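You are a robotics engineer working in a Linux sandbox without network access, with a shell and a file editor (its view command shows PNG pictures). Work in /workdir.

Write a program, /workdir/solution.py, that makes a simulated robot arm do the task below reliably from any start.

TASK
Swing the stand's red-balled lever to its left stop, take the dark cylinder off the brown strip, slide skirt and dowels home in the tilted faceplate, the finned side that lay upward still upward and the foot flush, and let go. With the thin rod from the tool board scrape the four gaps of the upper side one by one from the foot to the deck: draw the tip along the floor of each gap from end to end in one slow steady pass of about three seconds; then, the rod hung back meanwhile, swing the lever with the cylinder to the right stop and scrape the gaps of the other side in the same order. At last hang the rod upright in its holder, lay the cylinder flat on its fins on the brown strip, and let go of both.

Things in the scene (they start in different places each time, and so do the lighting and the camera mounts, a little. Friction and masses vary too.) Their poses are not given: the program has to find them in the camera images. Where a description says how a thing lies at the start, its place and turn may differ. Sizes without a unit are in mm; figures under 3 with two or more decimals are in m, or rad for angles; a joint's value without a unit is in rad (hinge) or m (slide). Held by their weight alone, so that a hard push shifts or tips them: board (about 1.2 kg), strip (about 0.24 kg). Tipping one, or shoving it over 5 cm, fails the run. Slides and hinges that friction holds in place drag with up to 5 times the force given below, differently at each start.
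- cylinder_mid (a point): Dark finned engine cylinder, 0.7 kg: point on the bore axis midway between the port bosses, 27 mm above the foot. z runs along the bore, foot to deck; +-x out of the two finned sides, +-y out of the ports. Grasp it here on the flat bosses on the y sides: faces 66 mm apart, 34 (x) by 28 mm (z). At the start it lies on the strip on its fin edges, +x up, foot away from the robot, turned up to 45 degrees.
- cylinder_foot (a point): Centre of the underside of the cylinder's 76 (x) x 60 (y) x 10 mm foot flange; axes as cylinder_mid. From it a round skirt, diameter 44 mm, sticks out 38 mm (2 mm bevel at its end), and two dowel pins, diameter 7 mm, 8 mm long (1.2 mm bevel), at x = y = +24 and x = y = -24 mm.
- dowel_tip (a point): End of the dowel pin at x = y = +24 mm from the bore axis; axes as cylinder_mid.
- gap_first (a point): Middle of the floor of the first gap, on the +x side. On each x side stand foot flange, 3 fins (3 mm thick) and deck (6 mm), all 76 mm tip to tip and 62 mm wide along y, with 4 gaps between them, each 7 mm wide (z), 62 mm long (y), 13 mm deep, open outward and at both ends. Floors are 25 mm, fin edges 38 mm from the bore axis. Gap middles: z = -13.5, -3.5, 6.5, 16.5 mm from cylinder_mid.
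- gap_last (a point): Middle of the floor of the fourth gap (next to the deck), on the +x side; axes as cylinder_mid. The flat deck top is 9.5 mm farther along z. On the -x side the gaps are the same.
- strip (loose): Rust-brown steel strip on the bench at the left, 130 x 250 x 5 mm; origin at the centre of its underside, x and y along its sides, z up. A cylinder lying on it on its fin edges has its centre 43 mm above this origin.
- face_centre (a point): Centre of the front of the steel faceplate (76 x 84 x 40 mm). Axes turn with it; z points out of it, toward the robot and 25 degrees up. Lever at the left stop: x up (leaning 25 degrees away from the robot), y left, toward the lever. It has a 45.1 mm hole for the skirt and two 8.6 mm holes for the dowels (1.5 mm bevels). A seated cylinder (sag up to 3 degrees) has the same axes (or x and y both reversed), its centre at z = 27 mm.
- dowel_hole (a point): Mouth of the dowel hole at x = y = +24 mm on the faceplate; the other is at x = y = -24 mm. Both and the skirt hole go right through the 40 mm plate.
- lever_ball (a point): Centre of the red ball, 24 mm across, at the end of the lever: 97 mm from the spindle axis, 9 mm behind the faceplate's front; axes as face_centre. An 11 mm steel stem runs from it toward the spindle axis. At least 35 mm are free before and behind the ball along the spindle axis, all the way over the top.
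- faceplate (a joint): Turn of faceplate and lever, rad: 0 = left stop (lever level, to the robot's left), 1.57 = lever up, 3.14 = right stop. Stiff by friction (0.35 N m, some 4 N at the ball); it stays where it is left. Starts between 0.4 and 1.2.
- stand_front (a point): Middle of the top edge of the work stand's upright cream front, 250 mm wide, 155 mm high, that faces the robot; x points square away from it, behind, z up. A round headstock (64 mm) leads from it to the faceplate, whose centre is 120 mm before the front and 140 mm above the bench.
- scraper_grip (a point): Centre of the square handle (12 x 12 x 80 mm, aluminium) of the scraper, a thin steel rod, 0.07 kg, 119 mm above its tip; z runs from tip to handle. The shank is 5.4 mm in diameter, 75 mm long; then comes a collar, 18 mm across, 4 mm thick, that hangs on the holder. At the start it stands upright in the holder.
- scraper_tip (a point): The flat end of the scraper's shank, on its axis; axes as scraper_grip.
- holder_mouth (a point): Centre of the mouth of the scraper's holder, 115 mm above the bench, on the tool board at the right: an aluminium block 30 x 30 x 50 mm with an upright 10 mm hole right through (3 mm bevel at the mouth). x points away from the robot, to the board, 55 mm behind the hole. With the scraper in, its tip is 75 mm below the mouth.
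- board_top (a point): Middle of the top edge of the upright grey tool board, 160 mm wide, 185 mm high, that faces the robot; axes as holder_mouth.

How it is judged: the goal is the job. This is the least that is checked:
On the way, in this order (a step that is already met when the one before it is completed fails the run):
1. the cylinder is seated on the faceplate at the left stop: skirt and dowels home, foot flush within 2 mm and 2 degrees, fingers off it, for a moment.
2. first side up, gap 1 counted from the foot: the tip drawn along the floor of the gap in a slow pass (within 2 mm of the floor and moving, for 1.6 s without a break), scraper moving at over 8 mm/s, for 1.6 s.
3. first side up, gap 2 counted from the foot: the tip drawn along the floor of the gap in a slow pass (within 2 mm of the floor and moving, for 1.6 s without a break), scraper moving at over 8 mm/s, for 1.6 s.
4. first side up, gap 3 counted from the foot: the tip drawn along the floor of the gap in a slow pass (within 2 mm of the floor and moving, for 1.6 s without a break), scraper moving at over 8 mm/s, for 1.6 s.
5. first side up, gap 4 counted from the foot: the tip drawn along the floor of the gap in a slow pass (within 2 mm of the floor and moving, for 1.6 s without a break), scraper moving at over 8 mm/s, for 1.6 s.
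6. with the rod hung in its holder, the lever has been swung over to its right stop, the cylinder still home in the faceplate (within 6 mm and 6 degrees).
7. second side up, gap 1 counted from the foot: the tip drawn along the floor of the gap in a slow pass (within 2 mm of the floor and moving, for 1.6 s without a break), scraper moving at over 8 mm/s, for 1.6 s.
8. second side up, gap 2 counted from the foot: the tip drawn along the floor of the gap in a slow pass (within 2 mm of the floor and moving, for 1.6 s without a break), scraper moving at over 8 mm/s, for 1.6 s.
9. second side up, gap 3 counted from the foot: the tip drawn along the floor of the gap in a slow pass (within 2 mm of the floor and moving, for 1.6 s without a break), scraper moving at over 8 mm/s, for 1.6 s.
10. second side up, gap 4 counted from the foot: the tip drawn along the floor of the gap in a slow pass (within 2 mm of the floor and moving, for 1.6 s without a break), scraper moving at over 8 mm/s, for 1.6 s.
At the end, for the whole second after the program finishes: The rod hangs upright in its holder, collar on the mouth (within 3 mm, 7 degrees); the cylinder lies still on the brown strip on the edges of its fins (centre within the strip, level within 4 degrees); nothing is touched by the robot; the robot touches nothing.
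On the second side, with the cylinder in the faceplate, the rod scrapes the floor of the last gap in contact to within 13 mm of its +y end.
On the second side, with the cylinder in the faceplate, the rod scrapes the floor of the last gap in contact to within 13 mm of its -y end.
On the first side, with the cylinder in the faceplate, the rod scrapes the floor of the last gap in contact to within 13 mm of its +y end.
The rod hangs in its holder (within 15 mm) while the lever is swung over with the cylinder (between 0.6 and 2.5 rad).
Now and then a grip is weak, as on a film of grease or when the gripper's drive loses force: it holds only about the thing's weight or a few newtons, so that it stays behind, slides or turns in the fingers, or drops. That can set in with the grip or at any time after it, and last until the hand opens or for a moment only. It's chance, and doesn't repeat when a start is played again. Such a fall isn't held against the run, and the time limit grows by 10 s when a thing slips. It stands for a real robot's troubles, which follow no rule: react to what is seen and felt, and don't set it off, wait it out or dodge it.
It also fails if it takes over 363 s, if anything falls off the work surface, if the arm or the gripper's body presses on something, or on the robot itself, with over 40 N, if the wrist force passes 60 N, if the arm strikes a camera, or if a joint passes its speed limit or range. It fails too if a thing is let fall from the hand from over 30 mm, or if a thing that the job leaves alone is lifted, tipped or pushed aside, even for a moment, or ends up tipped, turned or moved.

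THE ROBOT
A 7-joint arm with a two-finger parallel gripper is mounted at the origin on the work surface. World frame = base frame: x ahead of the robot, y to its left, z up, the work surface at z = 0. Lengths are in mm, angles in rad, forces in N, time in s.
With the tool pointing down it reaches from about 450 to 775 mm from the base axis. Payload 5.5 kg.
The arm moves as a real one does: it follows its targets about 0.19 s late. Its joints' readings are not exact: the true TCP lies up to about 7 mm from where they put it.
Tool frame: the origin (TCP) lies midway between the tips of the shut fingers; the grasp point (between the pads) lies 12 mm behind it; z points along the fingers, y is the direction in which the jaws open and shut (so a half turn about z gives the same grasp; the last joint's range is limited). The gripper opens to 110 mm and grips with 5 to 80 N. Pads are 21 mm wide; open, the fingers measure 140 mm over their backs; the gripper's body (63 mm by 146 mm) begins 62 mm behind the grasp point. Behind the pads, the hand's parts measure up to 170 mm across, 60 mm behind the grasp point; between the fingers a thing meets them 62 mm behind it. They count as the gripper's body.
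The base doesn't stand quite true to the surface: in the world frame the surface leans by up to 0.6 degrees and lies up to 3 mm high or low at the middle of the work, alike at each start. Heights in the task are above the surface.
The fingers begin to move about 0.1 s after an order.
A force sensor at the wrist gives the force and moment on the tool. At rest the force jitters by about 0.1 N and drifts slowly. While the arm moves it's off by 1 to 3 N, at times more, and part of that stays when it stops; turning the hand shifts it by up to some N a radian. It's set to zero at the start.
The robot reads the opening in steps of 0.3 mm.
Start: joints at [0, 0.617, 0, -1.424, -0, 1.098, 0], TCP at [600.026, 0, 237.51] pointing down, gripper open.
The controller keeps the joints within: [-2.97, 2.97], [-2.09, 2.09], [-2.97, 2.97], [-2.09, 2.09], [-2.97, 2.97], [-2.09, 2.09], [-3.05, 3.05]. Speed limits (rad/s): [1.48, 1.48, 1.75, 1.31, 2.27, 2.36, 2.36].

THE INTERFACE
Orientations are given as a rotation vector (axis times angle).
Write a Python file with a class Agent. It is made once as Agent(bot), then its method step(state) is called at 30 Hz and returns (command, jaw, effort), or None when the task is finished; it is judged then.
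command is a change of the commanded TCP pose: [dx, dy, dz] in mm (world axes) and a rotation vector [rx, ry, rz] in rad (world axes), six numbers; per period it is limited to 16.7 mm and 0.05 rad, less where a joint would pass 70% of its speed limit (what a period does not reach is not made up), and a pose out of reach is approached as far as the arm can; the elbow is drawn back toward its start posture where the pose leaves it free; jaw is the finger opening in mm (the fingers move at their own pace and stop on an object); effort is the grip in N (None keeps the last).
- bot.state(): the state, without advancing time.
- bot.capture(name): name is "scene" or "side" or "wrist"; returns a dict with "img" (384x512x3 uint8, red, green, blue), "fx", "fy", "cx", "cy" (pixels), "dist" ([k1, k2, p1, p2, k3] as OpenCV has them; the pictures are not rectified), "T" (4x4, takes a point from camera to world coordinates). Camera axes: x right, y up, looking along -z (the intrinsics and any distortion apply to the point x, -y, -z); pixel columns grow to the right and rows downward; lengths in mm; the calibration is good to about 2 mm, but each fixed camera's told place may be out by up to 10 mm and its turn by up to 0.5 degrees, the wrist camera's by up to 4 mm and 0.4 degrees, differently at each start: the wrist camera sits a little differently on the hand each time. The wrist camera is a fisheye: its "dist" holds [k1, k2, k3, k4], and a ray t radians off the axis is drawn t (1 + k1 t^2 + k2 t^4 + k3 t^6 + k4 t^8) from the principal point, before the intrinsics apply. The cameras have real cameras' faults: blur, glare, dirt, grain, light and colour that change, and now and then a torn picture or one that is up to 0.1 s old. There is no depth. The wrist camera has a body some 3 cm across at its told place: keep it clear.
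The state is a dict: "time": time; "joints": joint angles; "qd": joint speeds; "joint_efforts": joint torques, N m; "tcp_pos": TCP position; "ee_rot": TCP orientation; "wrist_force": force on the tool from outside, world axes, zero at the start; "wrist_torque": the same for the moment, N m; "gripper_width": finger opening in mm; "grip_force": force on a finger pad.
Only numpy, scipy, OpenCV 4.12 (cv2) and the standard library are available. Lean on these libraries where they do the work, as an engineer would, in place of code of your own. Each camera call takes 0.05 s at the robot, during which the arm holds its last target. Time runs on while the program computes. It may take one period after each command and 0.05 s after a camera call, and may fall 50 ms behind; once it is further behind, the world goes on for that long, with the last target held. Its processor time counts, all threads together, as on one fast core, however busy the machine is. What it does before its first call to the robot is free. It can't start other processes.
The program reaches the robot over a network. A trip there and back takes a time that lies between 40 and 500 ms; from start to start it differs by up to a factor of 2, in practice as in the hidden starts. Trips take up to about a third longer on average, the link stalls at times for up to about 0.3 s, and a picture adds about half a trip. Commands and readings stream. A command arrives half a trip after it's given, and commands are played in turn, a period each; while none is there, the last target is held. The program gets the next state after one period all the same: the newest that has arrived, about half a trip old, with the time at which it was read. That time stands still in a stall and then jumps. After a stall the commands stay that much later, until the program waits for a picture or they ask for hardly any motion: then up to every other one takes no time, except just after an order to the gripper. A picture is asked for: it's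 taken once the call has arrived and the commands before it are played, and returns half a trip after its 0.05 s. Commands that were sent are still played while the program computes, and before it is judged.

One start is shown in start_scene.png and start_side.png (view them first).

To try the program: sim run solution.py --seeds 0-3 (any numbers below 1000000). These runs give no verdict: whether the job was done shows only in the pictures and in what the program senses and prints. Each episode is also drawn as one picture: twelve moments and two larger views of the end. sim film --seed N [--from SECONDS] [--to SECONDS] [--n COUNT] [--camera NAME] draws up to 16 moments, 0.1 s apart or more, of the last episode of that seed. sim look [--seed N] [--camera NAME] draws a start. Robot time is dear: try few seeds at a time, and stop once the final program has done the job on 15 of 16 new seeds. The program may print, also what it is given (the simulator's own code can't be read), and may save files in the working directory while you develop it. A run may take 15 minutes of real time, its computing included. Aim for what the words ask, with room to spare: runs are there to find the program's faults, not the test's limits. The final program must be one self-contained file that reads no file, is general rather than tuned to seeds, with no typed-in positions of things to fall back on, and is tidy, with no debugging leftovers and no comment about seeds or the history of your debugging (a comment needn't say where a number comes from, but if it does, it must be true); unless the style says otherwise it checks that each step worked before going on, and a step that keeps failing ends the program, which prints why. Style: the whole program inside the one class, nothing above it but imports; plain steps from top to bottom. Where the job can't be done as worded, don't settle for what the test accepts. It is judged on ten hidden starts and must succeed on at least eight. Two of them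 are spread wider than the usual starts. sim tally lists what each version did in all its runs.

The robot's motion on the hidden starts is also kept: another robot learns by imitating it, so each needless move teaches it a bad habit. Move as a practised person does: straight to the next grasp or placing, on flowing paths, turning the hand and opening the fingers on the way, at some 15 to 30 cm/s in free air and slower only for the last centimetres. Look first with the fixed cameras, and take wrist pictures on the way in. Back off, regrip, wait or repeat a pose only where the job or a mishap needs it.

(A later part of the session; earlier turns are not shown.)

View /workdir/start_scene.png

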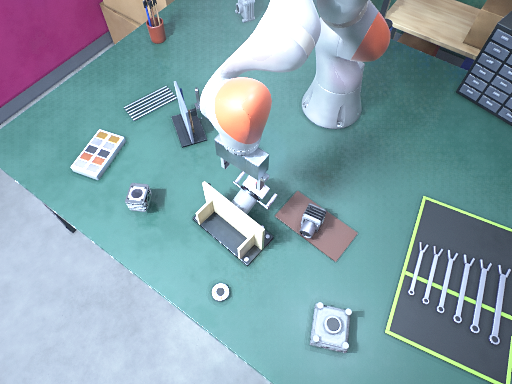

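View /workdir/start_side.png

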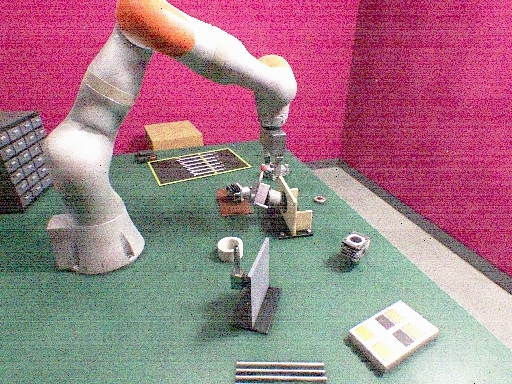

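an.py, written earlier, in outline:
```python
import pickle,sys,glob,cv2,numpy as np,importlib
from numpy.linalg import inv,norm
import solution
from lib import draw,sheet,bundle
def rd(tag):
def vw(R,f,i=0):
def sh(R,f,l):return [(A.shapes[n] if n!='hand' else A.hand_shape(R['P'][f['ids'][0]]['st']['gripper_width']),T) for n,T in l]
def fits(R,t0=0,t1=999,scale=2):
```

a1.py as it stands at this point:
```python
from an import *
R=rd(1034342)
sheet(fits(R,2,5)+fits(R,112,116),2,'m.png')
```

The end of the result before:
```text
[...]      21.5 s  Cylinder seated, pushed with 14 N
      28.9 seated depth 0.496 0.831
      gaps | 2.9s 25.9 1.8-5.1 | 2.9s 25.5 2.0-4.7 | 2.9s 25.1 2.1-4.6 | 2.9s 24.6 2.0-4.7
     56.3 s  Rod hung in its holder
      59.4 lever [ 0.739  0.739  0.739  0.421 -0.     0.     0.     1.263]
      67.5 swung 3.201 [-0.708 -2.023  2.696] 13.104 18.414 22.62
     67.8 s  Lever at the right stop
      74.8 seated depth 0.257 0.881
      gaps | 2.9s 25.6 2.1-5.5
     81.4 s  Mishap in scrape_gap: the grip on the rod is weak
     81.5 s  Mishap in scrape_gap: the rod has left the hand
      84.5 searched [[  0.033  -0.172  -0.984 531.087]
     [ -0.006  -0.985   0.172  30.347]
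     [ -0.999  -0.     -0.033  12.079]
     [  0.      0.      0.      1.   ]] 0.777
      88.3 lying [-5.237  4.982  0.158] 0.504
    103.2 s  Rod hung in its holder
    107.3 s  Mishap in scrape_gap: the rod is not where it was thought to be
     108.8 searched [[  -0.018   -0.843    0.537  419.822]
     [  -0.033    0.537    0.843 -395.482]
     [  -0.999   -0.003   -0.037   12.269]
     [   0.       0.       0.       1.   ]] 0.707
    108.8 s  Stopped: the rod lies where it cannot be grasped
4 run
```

```bash
cd /workdir && sim film --seed 8 --from 107.5 --to 110.3 --n 12; sim film --seed 9 --from 25.5 --to 31 --n 12;  sim film --seed 10 --from 13.5 --to 20 --n 12; sim film --seed 11 --from 84 --to 108 --n 16; cat > a1.py <<'EOF'
from an import *
R=rd(1076772);trace(R,108.4,111,2)
R=rd(1035138);trace(R,88,104,9)
EOF
python3 a1.py;  awk '/^seed 11: /,0' o1.txt | tail -32 | cut -c1-170
```

```text
picture: /workdir/pics/part_1_8.png
picture: /workdir/pics/part_2_9.png
picture: /workdir/pics/part_3_10.png
picture: /workdir/pics/part_4_11.png
108.41 [-341.04  155.79 -217.88] err [ -1.71 -80.46 -17.96] F [-0.74 -0.85  5.81] M [-0.01 -0.76  0.  ] w65.8 g80
108.47 [-344.28  176.75 -203.8 ] err [ -2.32 -81.17 -20.72] F [-0.82  0.27  5.96] M [-0.04 -0.72 -0.01] w65.8 g80
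108.54 [-346.58  197.62 -189.25] err [ -3.33 -81.24 -23.08] F [-0.02  0.86  7.11] M [-0.08 -0.66  0.01] w65.8 g80
108.61 [-347.94  218.33 -174.23] err [ -4.57 -80.94 -25.19] F [0.71 0.69 6.51] M [-0.09 -0.6   0.  ] w65.8 g80
108.67 [-348.37  238.84 -158.74] err [ -5.94 -80.41 -27.22] F [ 0.34 -1.02  5.28] M [-0.1  -0.54  0.  ] w65.8 g80
108.74 [-347.85  259.04 -142.75] err [ -7.36 -79.66 -29.3 ] F [-1.02 -0.12  3.51] M [-0.09 -0.48 -0.  ] w65.8 g80
108.81 [-346.46  278.48 -126.18] err [ -8.77 -78.49 -31.74] F [ 0.85 -0.35  4.45] M [-0.1  -0.42  0.01] w65.8 g80
108.88 [-344.46  295.79 -109.18] err [ -9.81 -75.78 -35.11] F [-0.73 -0.13  5.09] M [-0.08 -0.34  0.01] w65.8 g80
108.94 [-342.3   309.5   -92.84] err [-10.3  -70.57 -39.05] F [-1.56 -0.33  5.75] M [-0.08 -0.28  0.01] w65.8 g80
109.01 [-340.57  318.39  -78.83] err [ -9.78 -62.03 -42.43] F [-1.12  0.52  5.07] M [-0.08 -0.21  0.01] w65.8 g80
109.08 [-339.57  322.82  -68.77] err [ -8.43 -50.52 -43.44] F [0.36 0.09 4.78] M [-0.1  -0.15 -0.  ] w65.8 g80
109.14 [-339.19  324.36  -63.24] err [ -6.55 -37.73 -40.49] F [0.11 0.75 6.43] M [-0.13 -0.08  0.02] w65.8 g80
109.21 [-339.14  324.56  -60.99] err [ -4.56 -25.59 -34.05] F [-0.1   1.17  5.89] M [-0.18 -0.02  0.01] w65.8 g80
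109.28 [-339.14  324.56  -60.54] err [ -2.84 -15.83 -25.52] F [0.94 2.01 5.89] M [-0.21  0.03 -0.01] w65.8 g80
109.34 [-339.14  324.56  -60.54] err [ -1.53  -8.99 -17.11] F [1.   2.28 6.44] M [-0.18  0.06  0.  ] w65.8 g80
109.41 [-339.14  324.56  -60.54] err [ -0.67  -4.78 -10.31] F [0.89 2.46 7.19] M [-0.13  0.07 -0.  ] w65.8 g80
109.47 [-339.14  324.56  -60.54] err [-0.22 -2.47 -5.66] F [0.75 1.03 7.18] M [-0.08  0.06  0.  ] w65.8 g80
109.54 [-339.14  324.56  -60.54] err [ 0.02 -1.32 -2.82] F [0.55 0.27 7.13] M [-0.04  0.07 -0.01] w65.8 g80
109.61 [-339.14  324.56  -60.54] err [ 0.11 -0.72 -1.33] F [ 0.21 -0.22  6.65] M [-0.03  0.07 -0.  ] w65.8 g80
110.07 [-338.97  324.59  -59.73] err [ 0.    0.02 -1.49] F [ 0.16  0.14 -0.01] M [-0.01 -0.01  0.01] w72.0 g0
110.13 [-338.4   324.72  -56.9 ] err [ 0.06  0.08 -6.66] F [ 0.19 -0.07  0.19] M [-0.01  0.    0.01] w72.0 g0
110.20 [-337.91  324.85  -53.01] err [  0.19   0.15 -12.84] F [ 0.34 -0.05 -0.13] M [-0.01  0.01  0.01] w72.0 g0
110.27 [-337.83  324.88  -48.76] err [  0.27   0.17 -17.64] F [ 0.18 -0.35 -0.32] M [-0.    0.    0.01] w72.0 g0
88.02 [ 415.94 -121.44  -73.58] err [-0.62  0.29 -1.01] F [ 0.07 -1.09  0.24] M [-0.    0.01 -0.01] w37.9 g0
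88.64 [ 413.46 -117.67  -54.16] err [  3.96   1.46 -19.31] F [-0.15 -1.12 -0.76] M [-0.    0.01 -0.02] w37.9 g0
88.94 [ 412.19 -115.79  -24.4 ] err [  3.06   1.01 -34.33] F [-0.07 -1.18 -1.58] M [-0.   -0.01 -0.02] w37.9 g0
89.24 [ 412.19 -115.79  -10.58] err [  0.26  -0.08 -19.6 ] F [ 0.71 -1.63  0.43] M [-0.01  0.02 -0.02] w37.9 g0
89.54 [ 412.19 -115.79  -10.58] err [-0.09 -0.04 -1.65] F [-0.1  -1.58 -0.07] M [-0.01  0.02 -0.02] w37.9 g0
89.84 [ 412.19 -115.79   -9.68] err [-0.01 -0.04 -0.94] F [-0.29 -1.24 -0.54] M [-0.    0.01 -0.01] w37.9 g0
90.14 [ 412.19 -115.79   -8.78] err [-0.02  0.   -1.06] F [-0.42 -1.27 -0.38] M [ 0.01 -0.   -0.01] w37.9 g0
90.43 [ 412.19 -115.79   -7.88] err [-0.02  0.   -1.1 ] F [-0.35 -1.19 -0.62] M [-0.01  0.   -0.01] w37.9 g0
90.73 [ 412.19 -115.79   -6.98] err [-0.01 -0.   -1.1 ] F [-0.22 -1.28 -0.43] M [-0.01 -0.01 -0.01] w37.9 g0
91.04 [ 412.19 -115.79   -6.08] err [-0.01  0.   -1.07] F [-0.16 -1.3  -0.45] M [-0.    0.01 -0.01] w37.9 g0
91.33 [ 412.19 -115.79   -5.18] err [-0.    0.01 -1.1 ] F [-0.03 -1.24 -0.34] M [-0.01  0.01 -0.02] w37.9 g0
91.64 [ 412.19 -115.79   -4.28] err [-0.01 -0.   -1.08] F [-0.18 -1.48 -0.24] M [-0.01  0.01 -0.02] w37.9 g0
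91.94 [ 412.19 -115.79   -3.38] err [-0.    0.   -1.08] F [-0.11 -1.28 -0.56] M [-0.02  0.02 -0.01] w37.9 g0
92.24 [ 412.19 -115.79   -2.48] err [-0.01  0.01 -1.07] F [-0.32 -1.6  -0.31] M [ 0.    0.01 -0.01] w37.9 g0
92.54 [ 412.19 -115.79   -1.58] err [-0.    0.01 -1.08] F [-0.19 -1.36 -0.62] M [-0.01  0.   -0.01] w37.9 g0
92.84 [ 412.19 -115.79   -0.68] err [-0.01  0.   -1.08] F [-0.21 -1.33 -0.67] M [-0.01  0.   -0.01] w37.9 g0
93.14 [ 412.19 -115.79    0.22] err [-0.    0.   -1.08] F [-0.13 -1.36 -0.3 ] M [-0.    0.01 -0.01] w37.9 g0
93.43 [ 412.19 -115.79   -1.28] err [ 0.03 -0.03  0.71] F [-11.27   2.13 -52.35] M [ 0.69 -2.12 -0.29] w37.9 g26
93.74 [ 412.19 -115.79   -1.28] err [0.   0.   0.15] F [-0.42 -1.42 -0.38] M [ 0.01  0.02 -0.01] w27.5 g0
94.03 [ 412.19 -115.79   -2.98] err [-0.   -0.    1.71] F [-0.43 -1.31 -0.18] M [ 0.02  0.01 -0.  ] w11.5 g80
94.34 [ 412.19 -115.79  -51.28] err [-0.07  0.03 48.53] F [ 0.08 -1.46  1.81] M [ 0.    0.03 -0.02] w11.5 g80
94.64 [ 413.05 -116.08 -125.63] err [-0.7  -0.28 85.75] F [-0.57 -0.91  1.45] M [-0.01  0.03 -0.02] w11.5 g80
94.94 [ 437.45 -134.39 -175.26] err [-28.3   -8.52  79.26] F [-0.66 -1.11 -1.3 ] M [ 0.   -0.02 -0.01] w11.5 g80
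95.24 [ 466.09 -214.36 -175.02] err [-57.64 -14.85  64.8 ] F [-0.83 -1.79  1.19] M [ 0.   -0.03 -0.01] w11.5 g80
95.54 [ 455.33 -352.59 -132.04] err [-69.53  -5.26  53.72] F [-1.28 -1.44  0.11] M [-0.14 -0.09 -0.03] w11.5 g80
95.84 [ 379.85 -500.83  -59.75] err [-67.48  11.33  40.64] F [-0.08  0.6   0.93] M [-0.44 -0.06 -0.03] w11.5 g80
96.14 [ 249.29 -613.4    26.71] err [-56.84  23.63  29.79] F [-0.29  0.14  1.15] M [-0.72  0.13 -0.04] w11.5 g80
96.44 [  88.61 -669.47  118.53] err [-45.81  30.92  23.83] F [-0.1   0.99  0.24] M [-0.89  0.45 -0.04] w11.5 g80
96.74 [ -71.7  -664.52  207.32] err [-36.74  33.64  22.34] F [0.67 0.68 0.22] M [-0.86  0.86 -0.02] w11.5 g80
97.03 [-203.84 -609.49  283.67] err [-32.85  33.26  26.58] F [ 0.08 -0.26 -1.53] M [-0.62  1.25 -0.01] w11.5 g80
97.34 [-283.02 -525.78  332.59] err [-39.79  25.77  39.13] F [ 1.22 -0.76 -2.48] M [-0.23  1.5  -0.01] w11.5 g80
97.64 [-269.83 -471.82  330.16] err [-64.58   3.02  45.53] F [ 2.08 -2.03 -1.75] M [0.03 1.58 0.  ] w11.5 g80
97.94 [-230.77 -467.53  326.  ] err [-52.66  -3.08  12.61] F [ 1.85 -0.5  -2.84] M [0.01 1.66 0.01] w11.5 g80
98.24 [-229.79 -467.54  325.98] err [-7.06 -0.32  0.76] F [ 4.11 -0.25 -1.16] M [0.   1.73 0.02] w11.5 g80
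98.92 [-224.78 -469.36  324.47] err [-3.23  0.08  0.21] F [ 2.22 -0.13 -1.47] M [0.   1.64 0.  ] w11.5 g80
99.22 [-199.65 -472.41  321.53] err [-22.41  -0.27   0.57] F [ 1.83  0.23 -1.38] M [-0.03  1.6   0.  ] w11.5 g80
99.52 [-162.3  -471.56  321.2 ] err [-41.5   -0.99   0.38] F [ 1.17 -0.49 -1.28] M [-0.03  1.6   0.02] w11.5 g80
99.82 [-137.58 -470.99  320.98] err [-32.01  -0.88   0.25] F [ 1.89  0.71 -1.18] M [-0.03  1.63  0.01] w11.5 g80
100.12 [-135.68 -470.95  320.96] err [-5.71 -0.13  0.02] F [ 3.4  -0.26 -2.16] M [-0.04  1.7   0.  ] w11.5 g80
100.41 [-135.26 -470.94  320.96] err [-0.63  0.02 -0.01] F [ 2.12 -0.1  -1.78] M [-0.03  1.65  0.  ] w11.5 g80
100.72 [-134.51 -470.92  320.95] err [-0.8  -0.   -0.01] F [ 1.85 -0.24 -1.51] M [-0.04  1.63  0.01] w11.5 g80
101.02 [-133.76 -470.9   320.95] err [-0.82 -0.   -0.  ] F [ 1.83 -0.27 -1.65] M [-0.04  1.63 -0.01] w11.5 g80
101.32 [-133.01 -470.89  320.94] err [-0.82 -0.   -0.01] F [ 1.97 -0.14 -1.63] M [-0.03  1.64  0.01] w11.5 g80
101.62 [-132.26 -470.87  320.93] err [-0.83 -0.01 -0.01] F [ 2.22 -0.33 -1.53] M [-0.03  1.64 -0.  ] w11.5 g80
101.92 [-131.51 -470.85  320.93] err [-0.84 -0.01 -0.01] F [ 2.09 -0.17 -1.6 ] M [-0.02  1.63  0.  ] w11.5 g80
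102.22 [-130.76 -470.84  320.92] err [-0.84 -0.01 -0.01] F [ 1.88 -0.18 -1.73] M [-0.04  1.64  0.01] w11.5 g80
102.52 [-130.01 -470.82  320.91] err [-0.84 -0.01 -0.01] F [ 2.17 -0.05 -1.71] M [-0.03  1.64  0.01] w11.5 g80
102.82 [-129.26 -470.8   320.91] err [-0.84 -0.01 -0.01] F [ 1.65 -0.14 -1.83] M [-0.03  1.59  0.01] w11.5 g80
103.12 [-129.85 -470.81  320.91] err [0.11 0.01 0.04] F [-4.03 -0.33 -2.85] M [0.01 0.5  0.02] w11.5 g80
103.42 [-129.85 -470.81  306.63] err [ 0.05  0.01 14.28] F [ 1.22  0.11 -1.85] M [-0.04  1.51  0.  ] w37.6 g0
103.72 [-172.04 -461.97  248.33] err [ 3.92  0.02 56.89] F [ 1.32 -0.66 -0.08] M [0.06 1.5  0.01] w37.9 g0
     81.5 s  Mishap in scrape_gap: the rod has left the hand
      81.9 go 1 0 [137.721  73.091]
      84.5 searched [[  0.033  -0.172  -0.984 531.087]
     [ -0.006  -0.985   0.172  30.347]
     [ -0.999  -0.     -0.033  12.079]
     [  0.      0.      0.      1.   ]] 0.777
      84.5 go 3 0 [72.779 35.115]
      84.5   arcs [11.923  3.722  0.   ]
      88.3 lying [-5.237  4.982  0.158] 0.504
      94.0 gripped 11.484 80.002
      94.0 go 14 5.028 [ 0.872 52.435]
      94.0   arcs [379.616 324.542 397.706 354.492 271.38  316.373 262.307 195.91  417.271 218.646 150.191 117.074  51.326   5.028]
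      98.7 see load [0.511 0.571 0.561 0.477 0.443 0.558 0.561] [3.235 2.267 2.585]
      98.7 see board [ 0.621  0.001  0.538 -0.    -0.     0.001] 0.864
     103.0 hung -4.083
    103.2 s  Rod hung in its holder
     103.2 go 2 0 [54.807 28.171]
     103.2   arcs [13.429  0.   ]
     107.3 see board [-0.871  0.232  0.022  0.001 -0.    -0.001] 0.805
     107.3 hanging [0.286 0.326 0.356 0.342 0.349 0.321 0.315 0.32  0.279]
    107.3 s  Mishap in scrape_gap: the rod is not where it was thought to be
     107.3 go 1 0 [37.184 88.348]
     108.8 searched [[  -0.018   -0.843    0.537  419.822]
     [  -0.033    0.537    0.843 -395.482]
     [  -0.999   -0.003   -0.037   12.269]
     [   0.       0.       0.       1.   ]] 0.707
    108.8 s  Stopped: the rod lies where it cannot be grasped
seed 8 drawn, picture: /workdir/pics/film_52_8.png
seed 9 drawn, picture: /workdir/pics/film_52_9.png
seed 10 drawn, picture: /workdir/pics/film_52_10.png
seed 11 drawn, picture: /workdir/pics/film_52_11.png
4 run
```

View /workdir/pics/part_4_11.png

```bash
cd /workdir && cat > a1.py <<'EOF'
from an import *
R=rd(1035138);ims=fits(R,84,110,1.3)
R=rd(1046244);ims+=fits(R,27,31,1.3)
R=rd(1044232);ims+=fits(R,14,19,1.3)
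R=rd(1076772);ims+=fits(R,109,119,1.3)
sheet(ims,3,'m.png')
EOF
python3 a1.py
```

View /workdir/m.png

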